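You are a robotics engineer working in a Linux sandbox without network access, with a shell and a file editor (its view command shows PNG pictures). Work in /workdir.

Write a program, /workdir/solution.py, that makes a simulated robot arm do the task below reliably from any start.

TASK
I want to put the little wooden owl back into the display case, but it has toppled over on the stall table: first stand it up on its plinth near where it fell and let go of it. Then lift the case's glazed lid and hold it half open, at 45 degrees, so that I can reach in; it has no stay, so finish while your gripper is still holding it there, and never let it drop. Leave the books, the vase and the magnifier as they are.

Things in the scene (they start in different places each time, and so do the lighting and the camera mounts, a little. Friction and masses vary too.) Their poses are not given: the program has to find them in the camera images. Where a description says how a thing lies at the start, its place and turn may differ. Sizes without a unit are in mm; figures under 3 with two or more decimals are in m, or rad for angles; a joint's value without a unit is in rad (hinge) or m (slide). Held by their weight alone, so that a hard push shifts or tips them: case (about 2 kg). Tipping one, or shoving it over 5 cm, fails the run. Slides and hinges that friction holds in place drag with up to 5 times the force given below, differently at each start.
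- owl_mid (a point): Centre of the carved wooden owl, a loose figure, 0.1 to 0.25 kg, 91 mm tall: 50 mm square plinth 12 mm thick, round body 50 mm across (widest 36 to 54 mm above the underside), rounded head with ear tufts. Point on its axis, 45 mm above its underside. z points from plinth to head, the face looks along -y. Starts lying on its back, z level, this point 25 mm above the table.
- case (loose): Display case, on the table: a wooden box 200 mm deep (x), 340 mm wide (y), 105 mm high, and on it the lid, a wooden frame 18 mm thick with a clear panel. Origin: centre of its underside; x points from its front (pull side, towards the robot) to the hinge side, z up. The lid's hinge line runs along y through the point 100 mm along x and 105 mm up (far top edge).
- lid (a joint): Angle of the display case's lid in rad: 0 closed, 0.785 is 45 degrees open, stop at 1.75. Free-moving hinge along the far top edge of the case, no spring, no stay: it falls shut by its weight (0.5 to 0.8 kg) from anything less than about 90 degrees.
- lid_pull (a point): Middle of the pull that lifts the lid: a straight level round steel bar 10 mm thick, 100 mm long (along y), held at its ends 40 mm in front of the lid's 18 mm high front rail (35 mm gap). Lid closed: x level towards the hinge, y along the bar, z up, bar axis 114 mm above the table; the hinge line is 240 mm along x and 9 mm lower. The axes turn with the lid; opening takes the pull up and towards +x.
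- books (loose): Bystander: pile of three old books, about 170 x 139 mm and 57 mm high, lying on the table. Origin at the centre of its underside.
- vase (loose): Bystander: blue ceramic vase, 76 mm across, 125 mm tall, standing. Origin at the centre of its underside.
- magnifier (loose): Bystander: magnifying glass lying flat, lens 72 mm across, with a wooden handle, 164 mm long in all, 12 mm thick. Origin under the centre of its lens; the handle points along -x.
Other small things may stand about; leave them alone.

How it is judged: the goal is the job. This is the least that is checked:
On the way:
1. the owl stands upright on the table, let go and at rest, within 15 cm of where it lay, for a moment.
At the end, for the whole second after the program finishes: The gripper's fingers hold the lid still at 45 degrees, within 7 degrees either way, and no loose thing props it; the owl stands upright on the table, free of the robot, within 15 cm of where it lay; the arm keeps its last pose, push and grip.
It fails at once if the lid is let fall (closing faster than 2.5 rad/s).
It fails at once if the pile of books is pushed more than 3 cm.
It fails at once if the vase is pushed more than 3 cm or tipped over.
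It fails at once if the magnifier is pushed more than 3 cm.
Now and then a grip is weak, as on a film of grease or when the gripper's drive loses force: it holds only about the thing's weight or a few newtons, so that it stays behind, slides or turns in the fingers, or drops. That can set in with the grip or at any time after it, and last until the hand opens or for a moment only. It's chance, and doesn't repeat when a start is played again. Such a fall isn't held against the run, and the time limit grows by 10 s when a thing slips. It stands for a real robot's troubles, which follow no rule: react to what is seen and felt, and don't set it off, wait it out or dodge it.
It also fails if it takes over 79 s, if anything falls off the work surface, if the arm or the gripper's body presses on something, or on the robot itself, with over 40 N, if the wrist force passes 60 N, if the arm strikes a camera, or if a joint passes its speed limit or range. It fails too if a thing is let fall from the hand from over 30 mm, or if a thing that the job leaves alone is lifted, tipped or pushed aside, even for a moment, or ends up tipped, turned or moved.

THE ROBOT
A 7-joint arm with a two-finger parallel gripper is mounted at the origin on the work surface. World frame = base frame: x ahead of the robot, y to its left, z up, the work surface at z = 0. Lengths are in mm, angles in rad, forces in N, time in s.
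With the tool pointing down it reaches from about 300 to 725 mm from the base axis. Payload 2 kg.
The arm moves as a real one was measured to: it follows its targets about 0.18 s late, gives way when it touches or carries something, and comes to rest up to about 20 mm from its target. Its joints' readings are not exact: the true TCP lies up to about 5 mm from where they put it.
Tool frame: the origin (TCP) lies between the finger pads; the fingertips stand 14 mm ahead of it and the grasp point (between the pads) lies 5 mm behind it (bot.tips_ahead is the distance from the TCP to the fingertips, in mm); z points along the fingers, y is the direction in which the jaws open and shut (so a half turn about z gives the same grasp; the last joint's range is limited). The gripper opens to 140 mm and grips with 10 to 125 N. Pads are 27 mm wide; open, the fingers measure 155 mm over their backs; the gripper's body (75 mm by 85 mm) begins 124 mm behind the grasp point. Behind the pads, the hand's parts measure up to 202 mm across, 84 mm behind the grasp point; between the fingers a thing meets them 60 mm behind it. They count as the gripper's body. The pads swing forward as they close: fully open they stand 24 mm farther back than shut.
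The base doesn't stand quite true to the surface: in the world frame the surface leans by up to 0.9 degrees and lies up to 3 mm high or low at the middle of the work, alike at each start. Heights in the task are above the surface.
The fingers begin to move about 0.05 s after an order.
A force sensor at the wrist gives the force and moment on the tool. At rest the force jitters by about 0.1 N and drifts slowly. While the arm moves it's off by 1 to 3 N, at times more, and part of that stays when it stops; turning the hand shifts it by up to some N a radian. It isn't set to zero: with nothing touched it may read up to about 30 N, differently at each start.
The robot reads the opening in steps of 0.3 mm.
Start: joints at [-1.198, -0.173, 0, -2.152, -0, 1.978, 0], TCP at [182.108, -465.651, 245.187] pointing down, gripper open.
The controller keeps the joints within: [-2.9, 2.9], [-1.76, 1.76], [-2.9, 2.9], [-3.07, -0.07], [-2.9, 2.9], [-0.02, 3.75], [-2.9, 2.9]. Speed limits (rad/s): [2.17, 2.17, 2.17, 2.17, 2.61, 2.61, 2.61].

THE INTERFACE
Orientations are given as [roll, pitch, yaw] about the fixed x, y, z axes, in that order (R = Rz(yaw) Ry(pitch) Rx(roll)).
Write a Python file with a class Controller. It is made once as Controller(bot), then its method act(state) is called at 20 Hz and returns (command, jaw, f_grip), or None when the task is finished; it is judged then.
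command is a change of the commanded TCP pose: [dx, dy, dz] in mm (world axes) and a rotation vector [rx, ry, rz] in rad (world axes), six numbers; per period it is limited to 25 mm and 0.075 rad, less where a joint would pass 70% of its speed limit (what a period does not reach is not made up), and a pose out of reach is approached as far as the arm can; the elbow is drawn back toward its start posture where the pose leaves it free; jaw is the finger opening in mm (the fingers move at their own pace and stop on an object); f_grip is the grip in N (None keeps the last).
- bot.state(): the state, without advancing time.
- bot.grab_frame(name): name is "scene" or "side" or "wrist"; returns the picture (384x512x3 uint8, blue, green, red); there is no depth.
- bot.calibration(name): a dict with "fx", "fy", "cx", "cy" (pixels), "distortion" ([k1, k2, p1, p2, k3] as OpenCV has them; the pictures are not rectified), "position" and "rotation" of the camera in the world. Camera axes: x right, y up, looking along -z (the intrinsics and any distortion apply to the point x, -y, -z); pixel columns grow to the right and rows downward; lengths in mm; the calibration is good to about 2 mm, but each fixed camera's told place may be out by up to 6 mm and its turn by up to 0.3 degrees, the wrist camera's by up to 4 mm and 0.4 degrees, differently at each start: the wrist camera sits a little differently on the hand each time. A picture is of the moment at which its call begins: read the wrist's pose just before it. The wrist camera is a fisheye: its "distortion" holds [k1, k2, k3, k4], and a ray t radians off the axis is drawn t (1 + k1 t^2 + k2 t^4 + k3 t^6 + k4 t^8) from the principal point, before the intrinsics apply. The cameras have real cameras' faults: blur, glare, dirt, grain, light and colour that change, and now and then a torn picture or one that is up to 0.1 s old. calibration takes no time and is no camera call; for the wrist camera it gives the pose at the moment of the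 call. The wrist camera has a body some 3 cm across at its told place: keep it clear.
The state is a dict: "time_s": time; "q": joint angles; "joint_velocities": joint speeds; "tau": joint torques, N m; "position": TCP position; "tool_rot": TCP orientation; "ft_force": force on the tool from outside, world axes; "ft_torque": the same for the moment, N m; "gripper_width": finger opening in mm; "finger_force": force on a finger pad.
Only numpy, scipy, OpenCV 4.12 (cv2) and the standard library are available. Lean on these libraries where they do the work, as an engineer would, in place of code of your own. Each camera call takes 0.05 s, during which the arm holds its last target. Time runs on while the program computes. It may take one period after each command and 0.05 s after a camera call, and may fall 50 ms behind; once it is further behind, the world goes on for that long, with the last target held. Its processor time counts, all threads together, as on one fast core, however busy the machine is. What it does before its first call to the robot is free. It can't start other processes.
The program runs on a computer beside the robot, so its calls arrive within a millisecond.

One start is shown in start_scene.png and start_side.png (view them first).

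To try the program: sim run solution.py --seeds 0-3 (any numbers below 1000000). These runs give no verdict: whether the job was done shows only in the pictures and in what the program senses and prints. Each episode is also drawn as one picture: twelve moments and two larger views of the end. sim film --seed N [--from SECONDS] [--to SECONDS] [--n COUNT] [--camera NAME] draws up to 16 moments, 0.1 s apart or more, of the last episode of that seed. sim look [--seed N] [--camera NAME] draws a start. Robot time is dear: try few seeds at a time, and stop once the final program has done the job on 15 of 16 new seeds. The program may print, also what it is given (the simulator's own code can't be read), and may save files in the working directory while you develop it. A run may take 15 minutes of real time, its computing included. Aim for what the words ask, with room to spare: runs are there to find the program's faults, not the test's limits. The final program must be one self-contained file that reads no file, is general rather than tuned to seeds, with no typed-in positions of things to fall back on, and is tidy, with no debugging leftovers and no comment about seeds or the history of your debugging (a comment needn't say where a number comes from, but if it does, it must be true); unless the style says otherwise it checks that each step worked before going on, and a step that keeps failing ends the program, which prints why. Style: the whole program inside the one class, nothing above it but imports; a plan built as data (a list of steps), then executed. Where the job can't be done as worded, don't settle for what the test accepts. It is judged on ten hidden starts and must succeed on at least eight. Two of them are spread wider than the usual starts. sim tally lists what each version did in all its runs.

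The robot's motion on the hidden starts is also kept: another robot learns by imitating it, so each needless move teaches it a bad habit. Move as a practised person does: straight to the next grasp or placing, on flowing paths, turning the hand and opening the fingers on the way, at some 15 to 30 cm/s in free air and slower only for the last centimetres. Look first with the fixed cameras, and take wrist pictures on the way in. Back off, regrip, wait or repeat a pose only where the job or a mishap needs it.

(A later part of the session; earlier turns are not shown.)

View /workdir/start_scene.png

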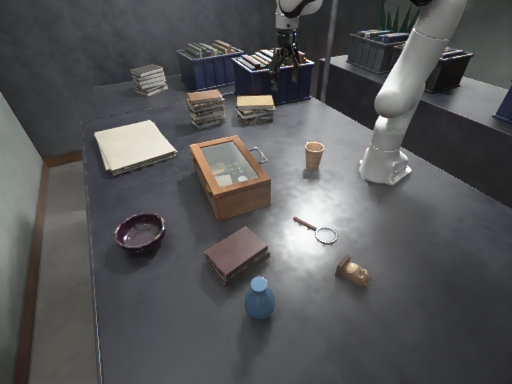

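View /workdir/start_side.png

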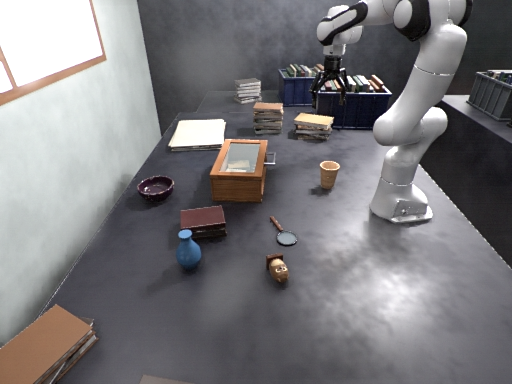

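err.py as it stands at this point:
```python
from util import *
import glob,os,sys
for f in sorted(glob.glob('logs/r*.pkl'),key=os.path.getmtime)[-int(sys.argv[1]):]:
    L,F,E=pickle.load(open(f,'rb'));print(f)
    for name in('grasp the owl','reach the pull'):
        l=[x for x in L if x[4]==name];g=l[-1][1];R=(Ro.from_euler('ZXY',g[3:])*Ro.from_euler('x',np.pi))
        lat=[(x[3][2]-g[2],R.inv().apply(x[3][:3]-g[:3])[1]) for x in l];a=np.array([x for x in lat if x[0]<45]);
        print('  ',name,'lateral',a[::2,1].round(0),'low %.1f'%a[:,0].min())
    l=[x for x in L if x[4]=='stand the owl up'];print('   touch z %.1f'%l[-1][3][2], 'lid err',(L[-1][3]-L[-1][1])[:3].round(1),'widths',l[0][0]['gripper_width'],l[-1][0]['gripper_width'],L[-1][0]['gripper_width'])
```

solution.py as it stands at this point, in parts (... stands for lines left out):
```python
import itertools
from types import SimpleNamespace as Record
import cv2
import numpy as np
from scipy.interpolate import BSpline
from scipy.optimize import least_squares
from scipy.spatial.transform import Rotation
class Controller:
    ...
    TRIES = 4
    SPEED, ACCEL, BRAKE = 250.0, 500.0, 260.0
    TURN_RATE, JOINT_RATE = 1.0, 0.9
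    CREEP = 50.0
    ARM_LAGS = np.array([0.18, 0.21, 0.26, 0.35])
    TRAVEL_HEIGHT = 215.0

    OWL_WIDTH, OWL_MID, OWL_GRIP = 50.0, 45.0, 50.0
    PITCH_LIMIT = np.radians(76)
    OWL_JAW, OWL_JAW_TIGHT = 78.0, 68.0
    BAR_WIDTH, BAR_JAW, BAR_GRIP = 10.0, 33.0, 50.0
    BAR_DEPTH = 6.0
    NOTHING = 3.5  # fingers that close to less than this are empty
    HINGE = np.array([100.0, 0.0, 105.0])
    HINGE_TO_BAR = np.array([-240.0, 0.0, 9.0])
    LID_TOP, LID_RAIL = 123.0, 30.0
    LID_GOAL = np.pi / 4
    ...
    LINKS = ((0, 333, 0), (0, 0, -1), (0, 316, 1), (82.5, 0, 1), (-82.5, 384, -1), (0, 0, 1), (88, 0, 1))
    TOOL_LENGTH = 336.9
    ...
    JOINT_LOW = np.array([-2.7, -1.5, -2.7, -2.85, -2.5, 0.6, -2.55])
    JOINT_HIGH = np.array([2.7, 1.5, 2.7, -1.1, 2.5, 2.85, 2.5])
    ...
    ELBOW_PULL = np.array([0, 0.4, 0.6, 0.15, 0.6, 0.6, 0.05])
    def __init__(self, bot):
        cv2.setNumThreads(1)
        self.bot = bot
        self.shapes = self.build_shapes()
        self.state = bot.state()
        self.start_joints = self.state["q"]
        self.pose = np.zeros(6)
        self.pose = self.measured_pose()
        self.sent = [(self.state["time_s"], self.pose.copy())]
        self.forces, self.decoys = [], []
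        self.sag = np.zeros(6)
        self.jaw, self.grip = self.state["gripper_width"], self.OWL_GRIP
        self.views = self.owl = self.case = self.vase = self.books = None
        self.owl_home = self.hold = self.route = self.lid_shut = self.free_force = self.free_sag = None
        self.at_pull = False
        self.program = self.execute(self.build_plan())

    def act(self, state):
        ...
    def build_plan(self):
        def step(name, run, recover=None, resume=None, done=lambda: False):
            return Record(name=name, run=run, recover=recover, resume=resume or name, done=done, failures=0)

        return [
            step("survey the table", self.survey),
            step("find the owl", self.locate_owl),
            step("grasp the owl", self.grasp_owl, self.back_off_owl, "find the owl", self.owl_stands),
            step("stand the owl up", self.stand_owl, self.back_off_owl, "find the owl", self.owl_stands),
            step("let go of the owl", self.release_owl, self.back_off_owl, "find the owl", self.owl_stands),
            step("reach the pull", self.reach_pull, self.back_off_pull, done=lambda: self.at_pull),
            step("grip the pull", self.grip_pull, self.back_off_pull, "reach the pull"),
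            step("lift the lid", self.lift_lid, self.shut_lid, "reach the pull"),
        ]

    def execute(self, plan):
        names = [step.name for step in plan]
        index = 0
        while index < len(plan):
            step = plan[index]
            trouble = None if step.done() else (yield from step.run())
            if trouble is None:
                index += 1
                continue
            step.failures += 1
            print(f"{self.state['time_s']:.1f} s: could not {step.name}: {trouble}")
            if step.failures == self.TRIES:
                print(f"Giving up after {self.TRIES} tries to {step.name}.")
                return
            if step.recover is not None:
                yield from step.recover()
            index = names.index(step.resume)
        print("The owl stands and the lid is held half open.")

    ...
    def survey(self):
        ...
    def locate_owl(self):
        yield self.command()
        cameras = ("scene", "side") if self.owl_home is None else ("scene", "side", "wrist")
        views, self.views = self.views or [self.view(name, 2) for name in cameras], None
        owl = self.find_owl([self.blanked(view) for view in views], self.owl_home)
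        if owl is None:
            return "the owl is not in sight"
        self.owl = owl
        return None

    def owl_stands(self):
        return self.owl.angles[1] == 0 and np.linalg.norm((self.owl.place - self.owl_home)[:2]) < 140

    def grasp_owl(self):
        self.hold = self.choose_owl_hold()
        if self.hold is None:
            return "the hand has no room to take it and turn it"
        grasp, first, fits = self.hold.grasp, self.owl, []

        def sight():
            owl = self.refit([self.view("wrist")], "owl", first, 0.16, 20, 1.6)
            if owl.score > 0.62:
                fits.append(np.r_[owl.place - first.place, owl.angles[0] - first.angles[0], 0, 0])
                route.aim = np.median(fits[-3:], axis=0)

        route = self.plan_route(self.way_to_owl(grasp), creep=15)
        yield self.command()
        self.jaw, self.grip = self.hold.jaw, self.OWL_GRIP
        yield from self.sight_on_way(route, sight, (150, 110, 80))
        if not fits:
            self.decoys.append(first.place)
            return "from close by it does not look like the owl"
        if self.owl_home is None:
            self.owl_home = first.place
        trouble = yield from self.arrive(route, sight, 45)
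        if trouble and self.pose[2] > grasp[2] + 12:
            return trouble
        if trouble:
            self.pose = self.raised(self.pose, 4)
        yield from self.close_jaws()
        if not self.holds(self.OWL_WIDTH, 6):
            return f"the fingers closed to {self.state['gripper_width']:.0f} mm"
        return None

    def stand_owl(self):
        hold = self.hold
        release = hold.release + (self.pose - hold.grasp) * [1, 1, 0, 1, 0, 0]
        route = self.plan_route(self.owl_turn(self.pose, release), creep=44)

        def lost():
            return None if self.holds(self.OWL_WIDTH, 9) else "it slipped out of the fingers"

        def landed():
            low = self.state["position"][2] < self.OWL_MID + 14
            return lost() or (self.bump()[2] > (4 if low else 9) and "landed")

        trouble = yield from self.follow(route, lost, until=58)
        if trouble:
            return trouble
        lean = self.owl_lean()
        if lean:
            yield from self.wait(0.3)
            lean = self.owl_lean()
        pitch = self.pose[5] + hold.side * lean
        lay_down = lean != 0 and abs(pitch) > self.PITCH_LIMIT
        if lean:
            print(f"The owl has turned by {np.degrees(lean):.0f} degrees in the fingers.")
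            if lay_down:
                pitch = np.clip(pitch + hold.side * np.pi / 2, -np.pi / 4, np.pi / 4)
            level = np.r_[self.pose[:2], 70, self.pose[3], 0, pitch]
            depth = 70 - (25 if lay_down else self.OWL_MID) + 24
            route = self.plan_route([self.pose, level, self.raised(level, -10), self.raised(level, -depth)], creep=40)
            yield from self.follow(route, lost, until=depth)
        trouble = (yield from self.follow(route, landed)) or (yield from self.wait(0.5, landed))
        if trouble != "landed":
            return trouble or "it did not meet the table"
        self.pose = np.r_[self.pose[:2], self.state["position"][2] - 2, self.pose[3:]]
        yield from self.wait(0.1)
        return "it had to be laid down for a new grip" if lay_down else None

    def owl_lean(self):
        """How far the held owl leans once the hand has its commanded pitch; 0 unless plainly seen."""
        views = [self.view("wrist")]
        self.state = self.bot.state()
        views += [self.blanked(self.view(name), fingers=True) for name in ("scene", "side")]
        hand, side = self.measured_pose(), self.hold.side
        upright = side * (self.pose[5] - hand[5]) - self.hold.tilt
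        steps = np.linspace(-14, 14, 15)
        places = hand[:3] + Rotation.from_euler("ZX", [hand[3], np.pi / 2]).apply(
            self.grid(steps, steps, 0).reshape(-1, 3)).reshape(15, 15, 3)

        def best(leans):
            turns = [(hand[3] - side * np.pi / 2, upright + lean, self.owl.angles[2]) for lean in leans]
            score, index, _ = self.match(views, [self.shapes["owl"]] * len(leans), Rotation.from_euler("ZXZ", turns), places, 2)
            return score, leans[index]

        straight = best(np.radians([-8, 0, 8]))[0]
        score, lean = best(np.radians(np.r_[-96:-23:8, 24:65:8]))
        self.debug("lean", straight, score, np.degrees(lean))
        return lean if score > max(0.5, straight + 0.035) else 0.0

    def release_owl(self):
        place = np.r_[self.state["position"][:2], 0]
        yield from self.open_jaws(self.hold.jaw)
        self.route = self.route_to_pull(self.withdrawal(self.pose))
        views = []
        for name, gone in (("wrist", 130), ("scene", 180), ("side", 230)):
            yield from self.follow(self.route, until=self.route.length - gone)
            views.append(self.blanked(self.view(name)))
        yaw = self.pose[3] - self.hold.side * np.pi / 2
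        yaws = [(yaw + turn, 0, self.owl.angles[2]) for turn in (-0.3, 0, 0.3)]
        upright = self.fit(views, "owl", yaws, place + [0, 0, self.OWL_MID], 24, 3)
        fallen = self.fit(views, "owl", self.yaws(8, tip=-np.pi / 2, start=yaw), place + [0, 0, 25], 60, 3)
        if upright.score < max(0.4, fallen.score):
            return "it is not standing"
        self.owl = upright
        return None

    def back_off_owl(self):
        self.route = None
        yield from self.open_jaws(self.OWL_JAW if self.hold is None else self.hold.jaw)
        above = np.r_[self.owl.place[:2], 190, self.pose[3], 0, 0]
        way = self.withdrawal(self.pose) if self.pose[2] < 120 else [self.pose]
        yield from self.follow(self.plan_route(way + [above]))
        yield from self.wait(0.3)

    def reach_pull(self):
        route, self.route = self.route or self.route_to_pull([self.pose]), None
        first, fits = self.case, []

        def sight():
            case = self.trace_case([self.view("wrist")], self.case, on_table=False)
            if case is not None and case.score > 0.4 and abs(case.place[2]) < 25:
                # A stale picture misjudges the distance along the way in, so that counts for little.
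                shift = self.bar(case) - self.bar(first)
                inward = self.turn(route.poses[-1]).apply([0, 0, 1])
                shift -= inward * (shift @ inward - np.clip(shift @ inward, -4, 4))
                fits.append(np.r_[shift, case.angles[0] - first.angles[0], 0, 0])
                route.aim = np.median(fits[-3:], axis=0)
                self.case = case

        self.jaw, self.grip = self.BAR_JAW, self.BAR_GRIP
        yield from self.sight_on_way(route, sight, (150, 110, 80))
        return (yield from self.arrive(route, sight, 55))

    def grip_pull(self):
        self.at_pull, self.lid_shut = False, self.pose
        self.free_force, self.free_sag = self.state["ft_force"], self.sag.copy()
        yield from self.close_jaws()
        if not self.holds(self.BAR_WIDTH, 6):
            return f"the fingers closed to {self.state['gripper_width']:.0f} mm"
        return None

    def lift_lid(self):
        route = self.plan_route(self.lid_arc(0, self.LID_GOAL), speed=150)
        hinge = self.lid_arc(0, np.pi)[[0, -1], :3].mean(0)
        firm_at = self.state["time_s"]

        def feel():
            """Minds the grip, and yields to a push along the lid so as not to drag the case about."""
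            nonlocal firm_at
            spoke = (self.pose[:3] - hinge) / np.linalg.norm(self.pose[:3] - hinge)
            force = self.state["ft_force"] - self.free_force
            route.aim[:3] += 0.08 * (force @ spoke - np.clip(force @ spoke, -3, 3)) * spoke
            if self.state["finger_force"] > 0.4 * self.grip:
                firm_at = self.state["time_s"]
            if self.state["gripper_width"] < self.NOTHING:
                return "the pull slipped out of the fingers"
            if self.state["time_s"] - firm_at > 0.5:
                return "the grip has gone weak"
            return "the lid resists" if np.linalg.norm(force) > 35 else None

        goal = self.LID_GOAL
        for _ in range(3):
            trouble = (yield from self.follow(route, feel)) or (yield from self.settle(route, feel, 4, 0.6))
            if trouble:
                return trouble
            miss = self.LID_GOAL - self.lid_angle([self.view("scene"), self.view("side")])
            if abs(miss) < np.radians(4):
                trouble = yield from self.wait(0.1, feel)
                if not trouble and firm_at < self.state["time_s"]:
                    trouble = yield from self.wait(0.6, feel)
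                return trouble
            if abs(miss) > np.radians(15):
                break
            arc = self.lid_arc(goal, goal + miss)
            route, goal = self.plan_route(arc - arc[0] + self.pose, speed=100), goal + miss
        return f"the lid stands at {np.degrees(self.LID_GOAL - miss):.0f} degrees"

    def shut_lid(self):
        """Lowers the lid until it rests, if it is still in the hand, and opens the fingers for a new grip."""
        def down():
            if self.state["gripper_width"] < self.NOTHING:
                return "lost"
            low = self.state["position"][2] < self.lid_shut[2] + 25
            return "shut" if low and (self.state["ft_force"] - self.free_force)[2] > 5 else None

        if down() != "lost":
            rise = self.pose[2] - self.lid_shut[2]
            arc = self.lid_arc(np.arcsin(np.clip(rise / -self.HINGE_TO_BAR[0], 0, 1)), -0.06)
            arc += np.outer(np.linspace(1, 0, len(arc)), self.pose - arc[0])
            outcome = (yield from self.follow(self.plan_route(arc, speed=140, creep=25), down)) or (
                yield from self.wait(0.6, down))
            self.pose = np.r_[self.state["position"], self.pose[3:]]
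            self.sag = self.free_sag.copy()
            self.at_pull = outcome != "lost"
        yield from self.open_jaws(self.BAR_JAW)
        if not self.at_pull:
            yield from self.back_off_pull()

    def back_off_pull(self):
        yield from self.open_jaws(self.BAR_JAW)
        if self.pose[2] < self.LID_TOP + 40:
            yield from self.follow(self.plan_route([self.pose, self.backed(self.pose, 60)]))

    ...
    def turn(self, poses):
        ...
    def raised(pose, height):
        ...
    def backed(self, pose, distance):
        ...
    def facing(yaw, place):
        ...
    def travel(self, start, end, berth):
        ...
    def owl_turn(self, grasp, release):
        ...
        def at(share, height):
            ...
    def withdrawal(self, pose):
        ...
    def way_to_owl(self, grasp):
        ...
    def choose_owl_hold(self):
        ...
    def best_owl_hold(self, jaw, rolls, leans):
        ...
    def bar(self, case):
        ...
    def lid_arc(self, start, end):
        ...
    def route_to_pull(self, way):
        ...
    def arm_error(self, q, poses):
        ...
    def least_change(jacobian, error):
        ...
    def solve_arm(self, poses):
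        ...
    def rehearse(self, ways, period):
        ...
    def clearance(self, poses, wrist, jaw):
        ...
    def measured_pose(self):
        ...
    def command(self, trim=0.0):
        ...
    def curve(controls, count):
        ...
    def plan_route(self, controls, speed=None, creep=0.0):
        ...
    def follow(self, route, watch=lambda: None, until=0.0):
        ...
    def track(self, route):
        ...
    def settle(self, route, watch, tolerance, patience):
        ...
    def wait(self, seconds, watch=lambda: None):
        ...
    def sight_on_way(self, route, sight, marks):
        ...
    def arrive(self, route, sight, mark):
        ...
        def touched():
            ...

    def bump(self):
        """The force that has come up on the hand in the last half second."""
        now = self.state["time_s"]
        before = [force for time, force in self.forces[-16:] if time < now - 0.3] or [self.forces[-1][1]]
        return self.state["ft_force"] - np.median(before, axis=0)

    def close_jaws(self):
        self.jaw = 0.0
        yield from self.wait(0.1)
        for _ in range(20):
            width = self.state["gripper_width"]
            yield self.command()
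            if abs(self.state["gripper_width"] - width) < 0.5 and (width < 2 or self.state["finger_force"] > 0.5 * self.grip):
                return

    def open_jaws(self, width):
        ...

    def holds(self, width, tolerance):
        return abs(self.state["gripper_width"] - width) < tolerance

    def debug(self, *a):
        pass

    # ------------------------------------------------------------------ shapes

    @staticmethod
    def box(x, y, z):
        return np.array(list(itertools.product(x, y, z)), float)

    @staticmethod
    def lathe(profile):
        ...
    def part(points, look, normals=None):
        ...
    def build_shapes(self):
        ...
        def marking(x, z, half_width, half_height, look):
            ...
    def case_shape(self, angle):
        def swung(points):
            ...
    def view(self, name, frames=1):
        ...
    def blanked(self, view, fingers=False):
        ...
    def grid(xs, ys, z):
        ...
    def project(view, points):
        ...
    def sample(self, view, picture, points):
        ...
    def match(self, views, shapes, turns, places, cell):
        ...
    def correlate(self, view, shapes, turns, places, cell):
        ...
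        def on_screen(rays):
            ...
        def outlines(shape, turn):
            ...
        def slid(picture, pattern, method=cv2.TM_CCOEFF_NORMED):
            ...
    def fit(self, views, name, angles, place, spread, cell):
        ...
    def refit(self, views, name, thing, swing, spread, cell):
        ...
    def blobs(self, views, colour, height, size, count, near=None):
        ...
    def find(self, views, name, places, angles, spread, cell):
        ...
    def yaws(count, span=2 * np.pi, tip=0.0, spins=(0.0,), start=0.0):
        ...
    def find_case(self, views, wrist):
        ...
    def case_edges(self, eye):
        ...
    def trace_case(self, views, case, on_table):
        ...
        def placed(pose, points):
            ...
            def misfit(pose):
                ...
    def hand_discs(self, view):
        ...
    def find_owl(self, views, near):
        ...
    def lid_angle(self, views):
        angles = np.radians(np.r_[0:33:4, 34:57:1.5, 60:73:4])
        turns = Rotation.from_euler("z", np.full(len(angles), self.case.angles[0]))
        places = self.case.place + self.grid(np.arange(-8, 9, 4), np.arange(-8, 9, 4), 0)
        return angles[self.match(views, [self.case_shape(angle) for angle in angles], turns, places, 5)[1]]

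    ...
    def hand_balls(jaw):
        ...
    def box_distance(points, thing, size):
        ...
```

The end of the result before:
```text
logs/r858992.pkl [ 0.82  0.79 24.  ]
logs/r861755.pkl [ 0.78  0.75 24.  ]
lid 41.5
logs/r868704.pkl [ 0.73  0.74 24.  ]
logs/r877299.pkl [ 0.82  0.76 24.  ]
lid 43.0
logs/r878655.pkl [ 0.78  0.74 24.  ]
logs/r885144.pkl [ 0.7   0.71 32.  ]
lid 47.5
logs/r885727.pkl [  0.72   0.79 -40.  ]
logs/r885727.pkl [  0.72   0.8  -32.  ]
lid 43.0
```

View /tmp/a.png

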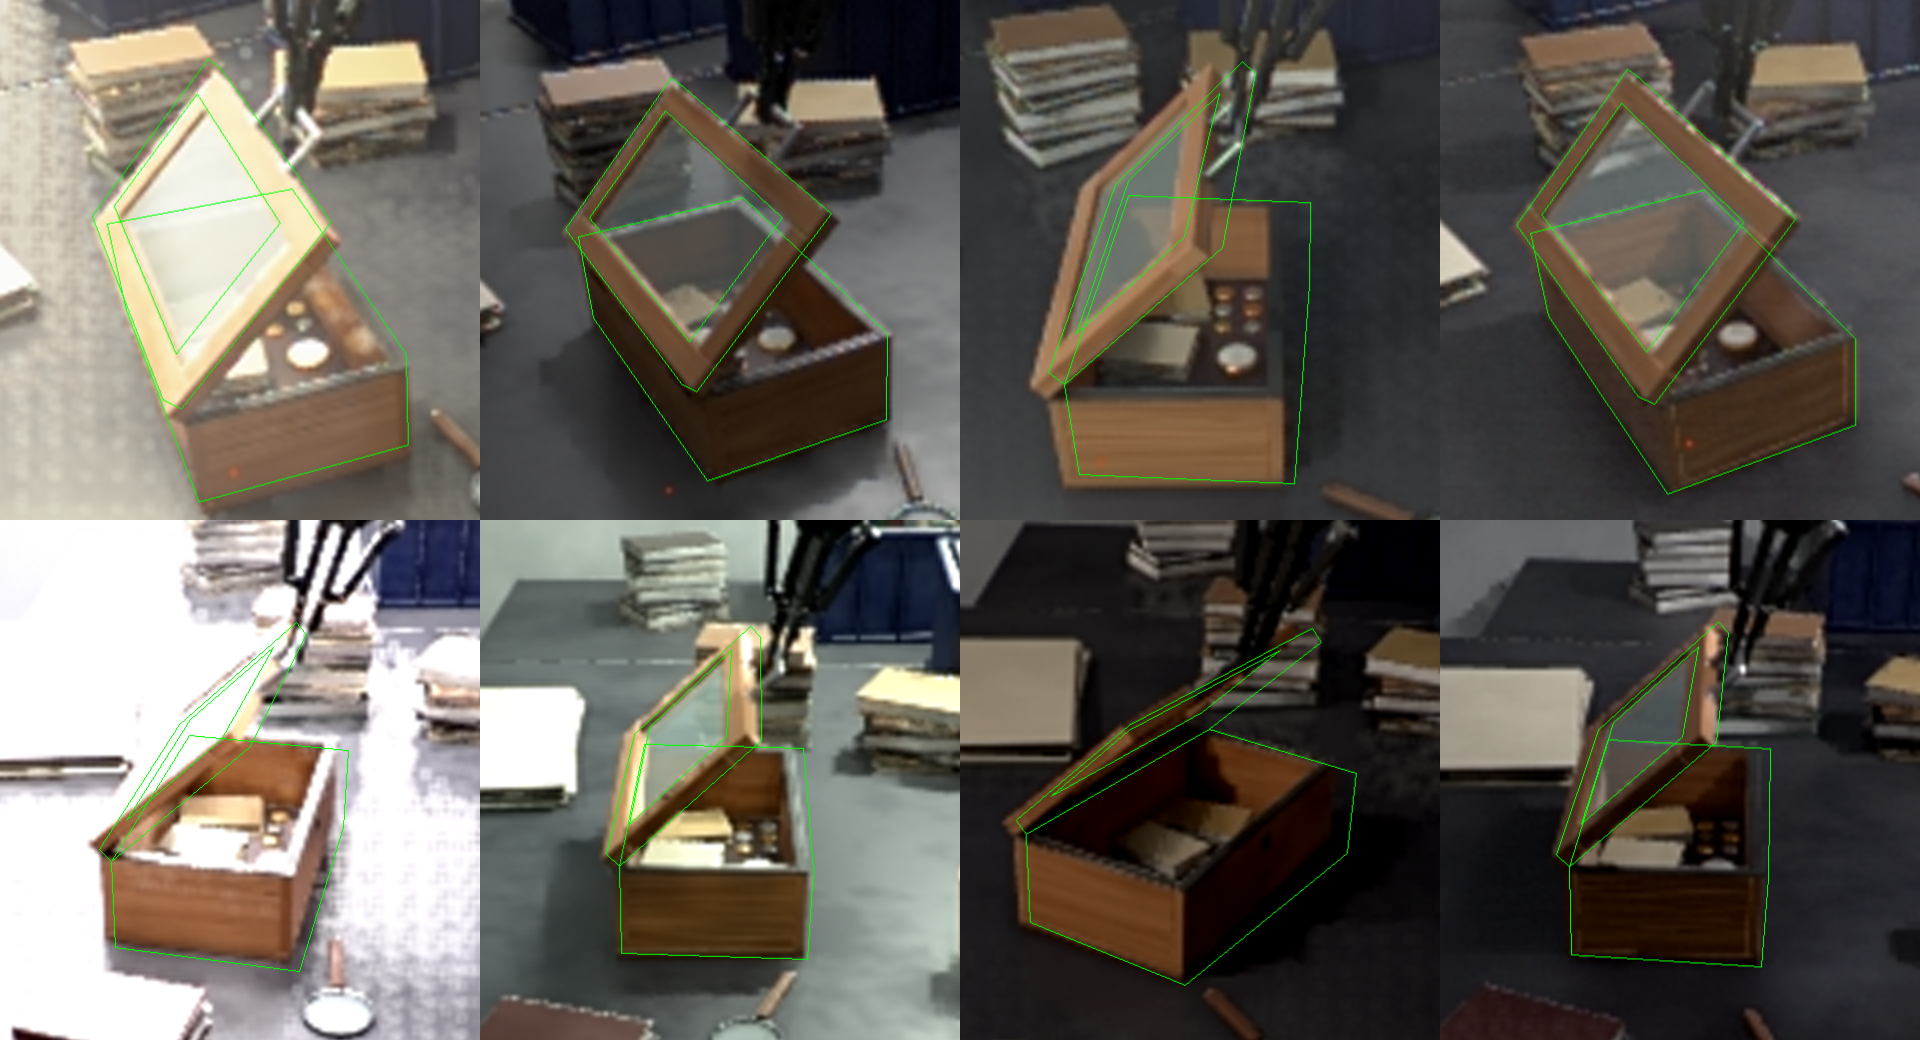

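```bash
cd /workdir; python3 - <<'E'
s=open('solution.py').read()
def rep(a,b,new):
    global s
    i=s.index(a);j=s.index(b,i);s=s[:i]+new+s[j:]
rep("        return [\n            step(","    def execute",'''        def at_pull():
            return self.at_pull

        def owl_stands():
            return self.owl.angles[1] == 0

        return [
            step("survey the table", self.survey),
            step("find the owl", self.locate_owl),
            step("reach the owl", self.reach_owl, self.back_off_owl, "find the owl", owl_stands),
            step("grip the owl", self.grip_owl, self.back_off_owl, "find the owl", owl_stands),
            step("hold the owl firmly", self.feel_grip, self.open_jaws, "grip the owl", owl_stands),
            step("stand the owl up", self.stand_owl, self.back_off_owl, "find the owl", owl_stands),
            step("let go of the owl", self.release_owl, self.back_off_owl, "find the owl", owl_stands),
            step("reach the pull", self.reach_pull, self.back_off_pull, "reach the pull", at_pull),
            step("grip the pull", self.grip_pull, self.back_off_pull, "reach the pull"),
            step("hold the pull firmly", self.feel_grip, self.open_jaws, "grip the pull"),
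            step("lift the lid", self.lift_lid, self.shut_lid, "reach the pull"),
        ]

''')
s=s.replace('''        def step(name, run, recover=None''','''        """The steps; each with what to do if it fails, where to go on then, and when it is not needed."""
        def step(name, run, recover=None''')
rep("    def owl_stands(self)","    def grasp_owl","")
s=s.replace('''        self.owl = owl
        return None
''','''        self.owl = owl
        if owl.angles[1] == 0 and np.linalg.norm((owl.place - self.owl_home)[:2]) > 150:
            return "it stands too far from where it lay"
        return None
''')
s=s.replace("def grasp_owl","def reach_owl")
rep("        if trouble and self.pose[2] > grasp[2] + 12","    def stand_owl",'''        if trouble and self.pose[2] < grasp[2] + 10:
            # So low down it is the table, and the fingers are already round the owl.
            self.pose = self.raised(self.pose, 4)
            return None
        return trouble

    def grip_owl(self):
        return (yield from self.close_jaws(self.OWL_WIDTH))

    def feel_grip(self):
        firm = self.grip_is_firm() or (yield from self.wait(0.1, self.grip_is_firm))
        return None if firm else f"the fingers press with only {self.state['finger_force']:.0f} N"

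''')
rep("        yield from self.close_jaws()\n        if not self.holds(self.BAR","    def lift_lid","        return (yield from self.close_jaws(self.BAR_WIDTH))\n\n")
s=s.replace("self.jaw, self.grip = self.hold.jaw, self.OWL_GRIP","self.jaw = self.opening = self.hold.jaw")
s=s.replace("self.jaw, self.grip = self.BAR_JAW, self.BAR_GRIP","self.jaw = self.opening = self.BAR_JAW")
s=s.replace('self.jaw, self.grip = self.state["gripper_width"], self.OWL_GRIP','self.jaw, self.opening = self.state["gripper_width"], self.OWL_JAW')
s=s.replace("self.open_jaws(self.hold.jaw)","self.open_jaws()").replace("self.open_jaws(self.BAR_JAW)","self.open_jaws()").replace("self.open_jaws(self.OWL_JAW if self.hold is None else self.hold.jaw)","self.open_jaws()")
s=s.replace('self.state["finger_force"] > 0.4 * self.grip','self.grip_is_firm()').replace("self.jaw, self.grip","self.jaw, self.GRIP")
s=s.replace("OWL_WIDTH, OWL_MID, OWL_GRIP = 50.0, 45.0, 50.0","GRIP = 50.0\n    OWL_WIDTH, OWL_MID = 50.0, 45.0").replace("BAR_WIDTH, BAR_JAW, BAR_GRIP = 10.0, 33.0, 50.0","BAR_WIDTH, BAR_JAW = 10.0, 33.0")
rep("    def close_jaws","    # ------------------------------------------------------------------ shapes",'''    def close_jaws(self, width):
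        """Closes the fingers until they stop, which should be on something of that width."""
        self.jaw = 0.0
        yield from self.wait(0.1)
        for _ in range(20):
            before = self.state["gripper_width"]
            yield self.command()
            if self.holds(before, 0.5):
                break
        return None if self.holds(width, 6) else f"the fingers closed to {self.state['gripper_width']:.0f} mm"

    def open_jaws(self):
        self.jaw = self.opening
        yield from self.wait(0.8, lambda: self.state["gripper_width"] > self.opening - 8)

    def holds(self, width, tolerance):
        return abs(self.state["gripper_width"] - width) < tolerance

    def grip_is_firm(self):
        return self.state["finger_force"] > 0.4 * self.GRIP

''')
s=s.replace('''        self.debug("lean", straight, score, np.degrees(lean))\n''','')
s=s.replace("abs(miss) < np.radians(4)","abs(miss) < np.radians(4.8)").replace('''            arc = self.lid_arc(goal, goal + miss)
            route, goal = self.plan_route(arc - arc[0] + self.pose, speed=100), goal + miss
''','''            # The pictures are no surer than the arm, so the lid is moved only part of the way.
            arc = self.lid_arc(goal, goal + 0.6 * miss)
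            route, goal = self.plan_route(arc - arc[0] + self.pose, speed=100), goal + 0.6 * miss
''')
s=s.replace("places = self.case.place + self.grid(np.arange(-8, 9, 4), np.arange(-8, 9, 4), 0)","places = self.case.place * [1, 1, 0] + self.grid(np.arange(-12, 13, 3), np.arange(-12, 13, 3), 0)")
open('solution.py','w').write(s)
w=open('wrap.txt').read().replace("    def debug(s,*a): s.note(*a)\n","")
open('wrap.txt','w').write(w)
E
sed -i "s/'grasp the owl'/'reach the owl'/" err.py; cat solution.py | head -420; awk 'length>120' solution.py
```

```text
import itertools
from types import SimpleNamespace as Record

import cv2
import numpy as np
from scipy.interpolate import BSpline
from scipy.optimize import least_squares
from scipy.spatial.transform import Rotation


class Controller:
    """Stands the owl up, then lifts the case's lid to 45 degrees and holds it there.

    Lengths are in mm, angles in rad. A hand pose is (x, y, z, yaw, roll, pitch): with no roll
    and pitch the fingers point down, and pitch turns the hand about the line the jaws move on.
    Steps are generators: they yield commands, and return None or the reason why they failed.
    """

    TRIES = 4
    SPEED, ACCEL, BRAKE = 250.0, 500.0, 260.0
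    TURN_RATE, JOINT_RATE = 1.0, 0.9
    CREEP = 50.0
    ARM_LAGS = np.array([0.18, 0.21, 0.26, 0.35])
    TRAVEL_HEIGHT = 215.0

    GRIP = 50.0
    OWL_WIDTH, OWL_MID = 50.0, 45.0
    PITCH_LIMIT = np.radians(76)
    OWL_JAW, OWL_JAW_TIGHT = 78.0, 68.0
    BAR_WIDTH, BAR_JAW = 10.0, 33.0
    BAR_DEPTH = 6.0
    NOTHING = 3.5  # fingers that close to less than this are empty
    HINGE = np.array([100.0, 0.0, 105.0])
    HINGE_TO_BAR = np.array([-240.0, 0.0, 9.0])
    LID_TOP, LID_RAIL = 123.0, 30.0
    LID_GOAL = np.pi / 4

    # Modified Denavit-Hartenberg rows (a, d, alpha in quarter turns), and last joint to TCP.
    LINKS = ((0, 333, 0), (0, 0, -1), (0, 316, 1), (82.5, 0, 1), (-82.5, 384, -1), (0, 0, 1), (88, 0, 1))
    TOOL_LENGTH = 336.9
    # The joint ranges, narrowed to keep off a straight elbow and a straight wrist.
    JOINT_LOW = np.array([-2.7, -1.5, -2.7, -2.85, -2.5, 0.6, -2.55])
    JOINT_HIGH = np.array([2.7, 1.5, 2.7, -1.1, 2.5, 2.85, 2.5])
    # The rate at which the controller draws each joint back to its start, where the pose allows.
    ELBOW_PULL = np.array([0, 0.4, 0.6, 0.15, 0.6, 0.6, 0.05])

    def __init__(self, bot):
        cv2.setNumThreads(1)
        self.bot = bot
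        self.shapes = self.build_shapes()
        self.state = bot.state()
        self.start_joints = self.state["q"]
        self.pose = np.zeros(6)
        self.pose = self.measured_pose()
        self.sent = [(self.state["time_s"], self.pose.copy())]
        self.forces, self.decoys = [], []
        self.sag = np.zeros(6)
        self.jaw, self.opening = self.state["gripper_width"], self.OWL_JAW
        self.views = self.owl = self.case = self.vase = self.books = None
        self.owl_home = self.hold = self.route = self.lid_shut = self.free_force = self.free_sag = None
        self.at_pull = False
        self.program = self.execute(self.build_plan())

    def act(self, state):
        self.state = state
        self.forces.append((state["time_s"], state["ft_force"]))
        return next(self.program, None)

    # ------------------------------------------------------------------ the plan

    def build_plan(self):
        """The steps; each with what to do if it fails, where to go on then, and when it is not needed."""
        def step(name, run, recover=None, resume=None, done=lambda: False):
            return Record(name=name, run=run, recover=recover, resume=resume or name, done=done, failures=0)

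        def at_pull():
            return self.at_pull

        def owl_stands():
            return self.owl.angles[1] == 0

        return [
            step("survey the table", self.survey),
            step("find the owl", self.locate_owl),
            step("reach the owl", self.reach_owl, self.back_off_owl, "find the owl", owl_stands),
            step("grip the owl", self.grip_owl, self.back_off_owl, "find the owl", owl_stands),
            step("hold the owl firmly", self.feel_grip, self.open_jaws, "grip the owl", owl_stands),
            step("stand the owl up", self.stand_owl, self.back_off_owl, "find the owl", owl_stands),
            step("let go of the owl", self.release_owl, self.back_off_owl, "find the owl", owl_stands),
            step("reach the pull", self.reach_pull, self.back_off_pull, "reach the pull", at_pull),
            step("grip the pull", self.grip_pull, self.back_off_pull, "reach the pull"),
            step("hold the pull firmly", self.feel_grip, self.open_jaws, "grip the pull"),
            step("lift the lid", self.lift_lid, self.shut_lid, "reach the pull"),
        ]

    def execute(self, plan):
        names = [step.name for step in plan]
        index = 0
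        while index < len(plan):
            step = plan[index]
            trouble = None if step.done() else (yield from step.run())
            if trouble is None:
                index += 1
                continue
            step.failures += 1
            print(f"{self.state['time_s']:.1f} s: could not {step.name}: {trouble}")
            if step.failures == self.TRIES:
                print(f"Giving up after {self.TRIES} tries to {step.name}.")
                return
            if step.recover is not None:
                yield from step.recover()
            index = names.index(step.resume)
        print("The owl stands and the lid is held half open.")

    # ------------------------------------------------------------------ steps

    def survey(self):
        yield self.command()
        self.views = [self.view("scene", 2), self.view("side", 2)]
        self.case = None
        self.case = self.find_case(self.views, self.view("wrist"))
        if self.case is None:
            return "the case is not in sight"
        self.vase = self.find(self.views, "vase", self.blobs(self.views, (-1, -1), 50, 80, 2), self.yaws(1), 30, 3)
        self.books = self.find(self.views, "books", self.blobs(self.views, (1, -1), 55, 150, 3),
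                               self.yaws(10, np.pi), 40, 6)
        return "the vase is not in sight" if self.vase is None else None

    def locate_owl(self):
        yield self.command()
        cameras = ("scene", "side") if self.owl_home is None else ("scene", "side", "wrist")
        views, self.views = self.views or [self.view(name, 2) for name in cameras], None
        owl = self.find_owl([self.blanked(view) for view in views], self.owl_home)
        if owl is None:
            return "the owl is not in sight"
        self.owl = owl
        if owl.angles[1] == 0 and np.linalg.norm((owl.place - self.owl_home)[:2]) > 150:
            return "it stands too far from where it lay"
        return None

    def reach_owl(self):
        self.hold = self.choose_owl_hold()
        if self.hold is None:
            return "the hand has no room to take it and turn it"
        grasp, first, fits = self.hold.grasp, self.owl, []

        def sight():
            owl = self.refit([self.view("wrist")], "owl", first, 0.16, 20, 1.6)
            if owl.score > 0.62:
                fits.append(np.r_[owl.place - first.place, owl.angles[0] - first.angles[0], 0, 0])
                route.aim = np.median(fits[-3:], axis=0)

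        route = self.plan_route(self.way_to_owl(grasp), creep=15)
        yield self.command()
        self.jaw = self.opening = self.hold.jaw
        yield from self.sight_on_way(route, sight, (150, 110, 80))
        if not fits:
            self.decoys.append(first.place)
            return "from close by it does not look like the owl"
        if self.owl_home is None:
            self.owl_home = first.place
        trouble = yield from self.arrive(route, sight, 45)
        if trouble and self.pose[2] < grasp[2] + 10:
            # So low down it is the table, and the fingers are already round the owl.
            self.pose = self.raised(self.pose, 4)
            return None
        return trouble

    def grip_owl(self):
        return (yield from self.close_jaws(self.OWL_WIDTH))

    def feel_grip(self):
        firm = self.grip_is_firm() or (yield from self.wait(0.1, self.grip_is_firm))
        return None if firm else f"the fingers press with only {self.state['finger_force']:.0f} N"

    def stand_owl(self):
        hold = self.hold
        release = hold.release + (self.pose - hold.grasp) * [1, 1, 0, 1, 0, 0]
        route = self.plan_route(self.owl_turn(self.pose, release), creep=44)

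        def lost():
            return None if self.holds(self.OWL_WIDTH, 9) else "it slipped out of the fingers"

        def landed():
            low = self.state["position"][2] < self.OWL_MID + 14
            return lost() or (self.bump()[2] > (4 if low else 9) and "landed")

        trouble = yield from self.follow(route, lost, until=58)
        if trouble:
            return trouble
        lean = self.owl_lean()
        if lean:
            yield from self.wait(0.3)
            lean = self.owl_lean()
        pitch = self.pose[5] + hold.side * lean
        lay_down = lean != 0 and abs(pitch) > self.PITCH_LIMIT
        if lean:
            print(f"The owl has turned by {np.degrees(lean):.0f} degrees in the fingers.")
            if lay_down:
                pitch = np.clip(pitch + hold.side * np.pi / 2, -np.pi / 4, np.pi / 4)
            level = np.r_[self.pose[:2], 70, self.pose[3], 0, pitch]
            depth = 70 - (25 if lay_down else self.OWL_MID) + 24
            route = self.plan_route([self.pose, level, self.raised(level, -10), self.raised(level, -depth)], creep=40)
            yield from self.follow(route, lost, until=depth)
        trouble = (yield from self.follow(route, landed)) or (yield from self.wait(0.5, landed))
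        if trouble != "landed":
            return trouble or "it did not meet the table"
        self.pose = np.r_[self.pose[:2], self.state["position"][2] - 2, self.pose[3:]]
        yield from self.wait(0.1)
        return "it had to be laid down for a new grip" if lay_down else None

    def owl_lean(self):
        """How far the held owl leans once the hand has its commanded pitch; 0 unless plainly seen."""
        views = [self.view("wrist")]
        self.state = self.bot.state()
        views += [self.blanked(self.view(name), fingers=True) for name in ("scene", "side")]
        hand, side = self.measured_pose(), self.hold.side
        upright = side * (self.pose[5] - hand[5]) - self.hold.tilt
        steps = np.linspace(-14, 14, 15)
        places = hand[:3] + Rotation.from_euler("ZX", [hand[3], np.pi / 2]).apply(
            self.grid(steps, steps, 0).reshape(-1, 3)).reshape(15, 15, 3)

        def best(leans):
            turns = [(hand[3] - side * np.pi / 2, upright + lean, self.owl.angles[2]) for lean in leans]
            score, index, _ = self.match(views, [self.shapes["owl"]] * len(leans), Rotation.from_euler("ZXZ", turns), places, 2)
            return score, leans[index]

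        straight = best(np.radians([-8, 0, 8]))[0]
        score, lean = best(np.radians(np.r_[-96:-23:8, 24:65:8]))
        return lean if score > max(0.5, straight + 0.035) else 0.0

    def release_owl(self):
        place = np.r_[self.state["position"][:2], 0]
        yield from self.open_jaws()
        self.route = self.route_to_pull(self.withdrawal(self.pose))
        views = []
        for name, gone in (("wrist", 130), ("scene", 180), ("side", 230)):
            yield from self.follow(self.route, until=self.route.length - gone)
            views.append(self.blanked(self.view(name)))
        yaw = self.pose[3] - self.hold.side * np.pi / 2
        yaws = [(yaw + turn, 0, self.owl.angles[2]) for turn in (-0.3, 0, 0.3)]
        upright = self.fit(views, "owl", yaws, place + [0, 0, self.OWL_MID], 24, 3)
        fallen = self.fit(views, "owl", self.yaws(8, tip=-np.pi / 2, start=yaw), place + [0, 0, 25], 60, 3)
        if upright.score < max(0.4, fallen.score):
            return "it is not standing"
        self.owl = upright
        return None

    def back_off_owl(self):
        self.route = None
        yield from self.open_jaws()
        above = np.r_[self.owl.place[:2], 190, self.pose[3], 0, 0]
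        way = self.withdrawal(self.pose) if self.pose[2] < 120 else [self.pose]
        yield from self.follow(self.plan_route(way + [above]))
        yield from self.wait(0.3)

    def reach_pull(self):
        route, self.route = self.route or self.route_to_pull([self.pose]), None
        first, fits = self.case, []

        def sight():
            case = self.trace_case([self.view("wrist")], self.case, on_table=False)
            if case is not None and case.score > 0.4 and abs(case.place[2]) < 25:
                # A stale picture misjudges the distance along the way in, so that counts for little.
                shift = self.bar(case) - self.bar(first)
                inward = self.turn(route.poses[-1]).apply([0, 0, 1])
                shift -= inward * (shift @ inward - np.clip(shift @ inward, -4, 4))
                fits.append(np.r_[shift, case.angles[0] - first.angles[0], 0, 0])
                route.aim = np.median(fits[-3:], axis=0)
                self.case = case

        self.jaw = self.opening = self.BAR_JAW
        yield from self.sight_on_way(route, sight, (150, 110, 80))
        return (yield from self.arrive(route, sight, 55))

    def grip_pull(self):
        self.at_pull, self.lid_shut = False, self.pose
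        self.free_force, self.free_sag = self.state["ft_force"], self.sag.copy()
        return (yield from self.close_jaws(self.BAR_WIDTH))

    def lift_lid(self):
        route = self.plan_route(self.lid_arc(0, self.LID_GOAL), speed=150)
        hinge = self.lid_arc(0, np.pi)[[0, -1], :3].mean(0)
        firm_at = self.state["time_s"]

        def feel():
            """Minds the grip, and yields to a push along the lid so as not to drag the case about."""
            nonlocal firm_at
            spoke = (self.pose[:3] - hinge) / np.linalg.norm(self.pose[:3] - hinge)
            force = self.state["ft_force"] - self.free_force
            route.aim[:3] += 0.08 * (force @ spoke - np.clip(force @ spoke, -3, 3)) * spoke
            if self.grip_is_firm():
                firm_at = self.state["time_s"]
            if self.state["gripper_width"] < self.NOTHING:
                return "the pull slipped out of the fingers"
            if self.state["time_s"] - firm_at > 0.5:
                return "the grip has gone weak"
            return "the lid resists" if np.linalg.norm(force) > 35 else None

        goal = self.LID_GOAL
        for _ in range(3):
            trouble = (yield from self.follow(route, feel)) or (yield from self.settle(route, feel, 4, 0.6))
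            if trouble:
                return trouble
            miss = self.LID_GOAL - self.lid_angle([self.view("scene"), self.view("side")])
            if abs(miss) < np.radians(4.8):
                trouble = yield from self.wait(0.1, feel)
                if not trouble and firm_at < self.state["time_s"]:
                    trouble = yield from self.wait(0.6, feel)
                return trouble
            if abs(miss) > np.radians(15):
                break
            # The pictures are no surer than the arm, so the lid is moved only part of the way.
            arc = self.lid_arc(goal, goal + 0.6 * miss)
            route, goal = self.plan_route(arc - arc[0] + self.pose, speed=100), goal + 0.6 * miss
        return f"the lid stands at {np.degrees(self.LID_GOAL - miss):.0f} degrees"

    def shut_lid(self):
        """Lowers the lid until it rests, if it is still in the hand, and opens the fingers for a new grip."""
        def down():
            if self.state["gripper_width"] < self.NOTHING:
                return "lost"
            low = self.state["position"][2] < self.lid_shut[2] + 25
            return "shut" if low and (self.state["ft_force"] - self.free_force)[2] > 5 else None

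        if down() != "lost":
            rise = self.pose[2] - self.lid_shut[2]
            arc = self.lid_arc(np.arcsin(np.clip(rise / -self.HINGE_TO_BAR[0], 0, 1)), -0.06)
            arc += np.outer(np.linspace(1, 0, len(arc)), self.pose - arc[0])
            outcome = (yield from self.follow(self.plan_route(arc, speed=140, creep=25), down)) or (
                yield from self.wait(0.6, down))
            self.pose = np.r_[self.state["position"], self.pose[3:]]
            self.sag = self.free_sag.copy()
            self.at_pull = outcome != "lost"
        yield from self.open_jaws()
        if not self.at_pull:
            yield from self.back_off_pull()

    def back_off_pull(self):
        yield from self.open_jaws()
        if self.pose[2] < self.LID_TOP + 40:
            yield from self.follow(self.plan_route([self.pose, self.backed(self.pose, 60)]))

    # ------------------------------------------------------------------ choosing motions

    def turn(self, poses):
        return Rotation.from_euler("ZXY", poses[..., 3:]) * Rotation.from_euler("x", np.pi)

    @staticmethod
    def raised(pose, height):
        return pose + [0, 0, height, 0, 0, 0]

    def backed(self, pose, distance):
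        shift = self.turn(pose).apply([0, 0, distance])
        return pose - np.concatenate([shift, 0 * shift], -1)

    @staticmethod
    def facing(yaw, place):
        """The same yaw, give or take whole turns, as the last joint can reach it at a place."""
        bearing = np.arctan2(place[1], place[0])
        return bearing + (yaw - bearing + np.pi) % (2 * np.pi) - np.pi

    def travel(self, start, end, berth):
        """Control poses for a way over the things on the table.

        It gives the robot's base a berth, as a way that passes close by makes the elbow swing over.
        """
        if np.linalg.norm((end - start)[:2]) < 150:
            return [start, end]
        between = np.linspace(start, end, 5)[1:4]
        bearing = np.linspace(np.arctan2(start[1], start[0]), np.arctan2(end[1], end[0]), 5)[1:4]
        radius = np.linspace(np.linalg.norm(start[:2]), np.linalg.norm(end[:2]), 5)[1:4].clip(berth)
        between[:, :3] = np.c_[radius * np.cos(bearing), radius * np.sin(bearing), [self.TRAVEL_HEIGHT] * 3]
        between[:, 4:] = np.outer([0.55, 0.2, 0], start[4:]) + np.outer([0, 0.2, 0.55], end[4:])
        return [start, *between, end]

    def owl_turn(self, grasp, release):
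        """Control poses that lift the owl just clear, turn it and lower it a little past the table."""
        def at(share, height):
            pose = grasp + share * (release - grasp)
            return np.r_[pose[:2], height, pose[3:]]

        return [grasp, at(0, 58), at(0.4, 76), at(1, 76), at(1, 56), at(1, release[2] - 28)]

    def withdrawal(self, pose):
        """Control poses that draw the open fingers back and up from the owl."""
        high = self.backed(pose, 70) * [1, 1, 0, 1, 0, 0.7]
        return [pose, self.raised(self.backed(pose, 45), 40), self.raised(high, 190)]

    def way_to_owl(self, grasp):
        return self.travel(self.pose, self.raised(grasp, 160), 550) + [self.raised(grasp, 60), grasp]

    def choose_owl_hold(self):
        """How to lean the hand at the owl and where to face it on setting down, or None.

        A quarter turn about the jaws' line stands the owl up, so the hand leans over the head
        to take it, and by the rest of the quarter the other way to set it down. Narrower jaws,
        a roll and hardly any lean are tried only where room or reach is short.
        """
        hold = self.best_owl_hold(self.OWL_JAW, (0.0,), (14, 20, 26, 32, 38, 45))
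        if hold.room < 17 or hold.strain > 0.1:
            tight = self.best_owl_hold(self.OWL_JAW_TIGHT, (-0.14, 0.0, 0.14), (3, 14, 20, 26, 32, 38, 45))
            hold = min(hold, tight, key=lambda each: each.cost)
        return hold if hold.room > -8 and hold.strain < 0.7 else None

    def best_owl_hold(self, jaw, rolls, leans):
        home = self.owl.place if self.owl_home is None else self.owl_home
        swings = np.radians(np.arange(-90, 91, 15))
        holds, poses = [], []
        for side, roll, lean, swing in itertools.product((-1, 1), rolls, np.radians(leans), swings):
            yaw = self.facing(self.owl.angles[0] + side * np.pi / 2, self.owl.place)
            pitch = min(np.pi / 2 - lean, self.PITCH_LIMIT)
            grasp = self.raised(np.r_[self.owl.place, yaw, roll, side * lean], 20 * abs(roll))
            release = np.r_[home[:2], self.OWL_MID, yaw + swing, 0, -side * pitch]
            holds.append(Record(side=side, jaw=jaw, grasp=grasp, release=release, tilt=np.pi / 2 - lean - pitch))
            halfway = [self.raised(grasp + share * (release - grasp), 32) for share in (0.25, 0.5, 0.75)]
            poses.append([self.raised(grasp, 120), self.raised(grasp, 45), grasp, *halfway, release, release])
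        poses = np.array(poses)
        poses[:, -1] = self.withdrawal(poses[:, -1])[1]
        joints, wrist, strain = self.solve_arm(poses)
            score, index, _ = self.match(views, [self.shapes["owl"]] * len(leans), Rotation.from_euler("ZXZ", turns), places, 2)
        return self.plan_route(way[:-1] + self.travel(way[-1], self.backed(grasp, 140), 450) + [self.backed(grasp, 55), grasp], creep=25)
            braking = np.sqrt(2 * self.BRAKE * max(route.length - route.at - route.creep - 0.5 * route.speed * period, 0))
```

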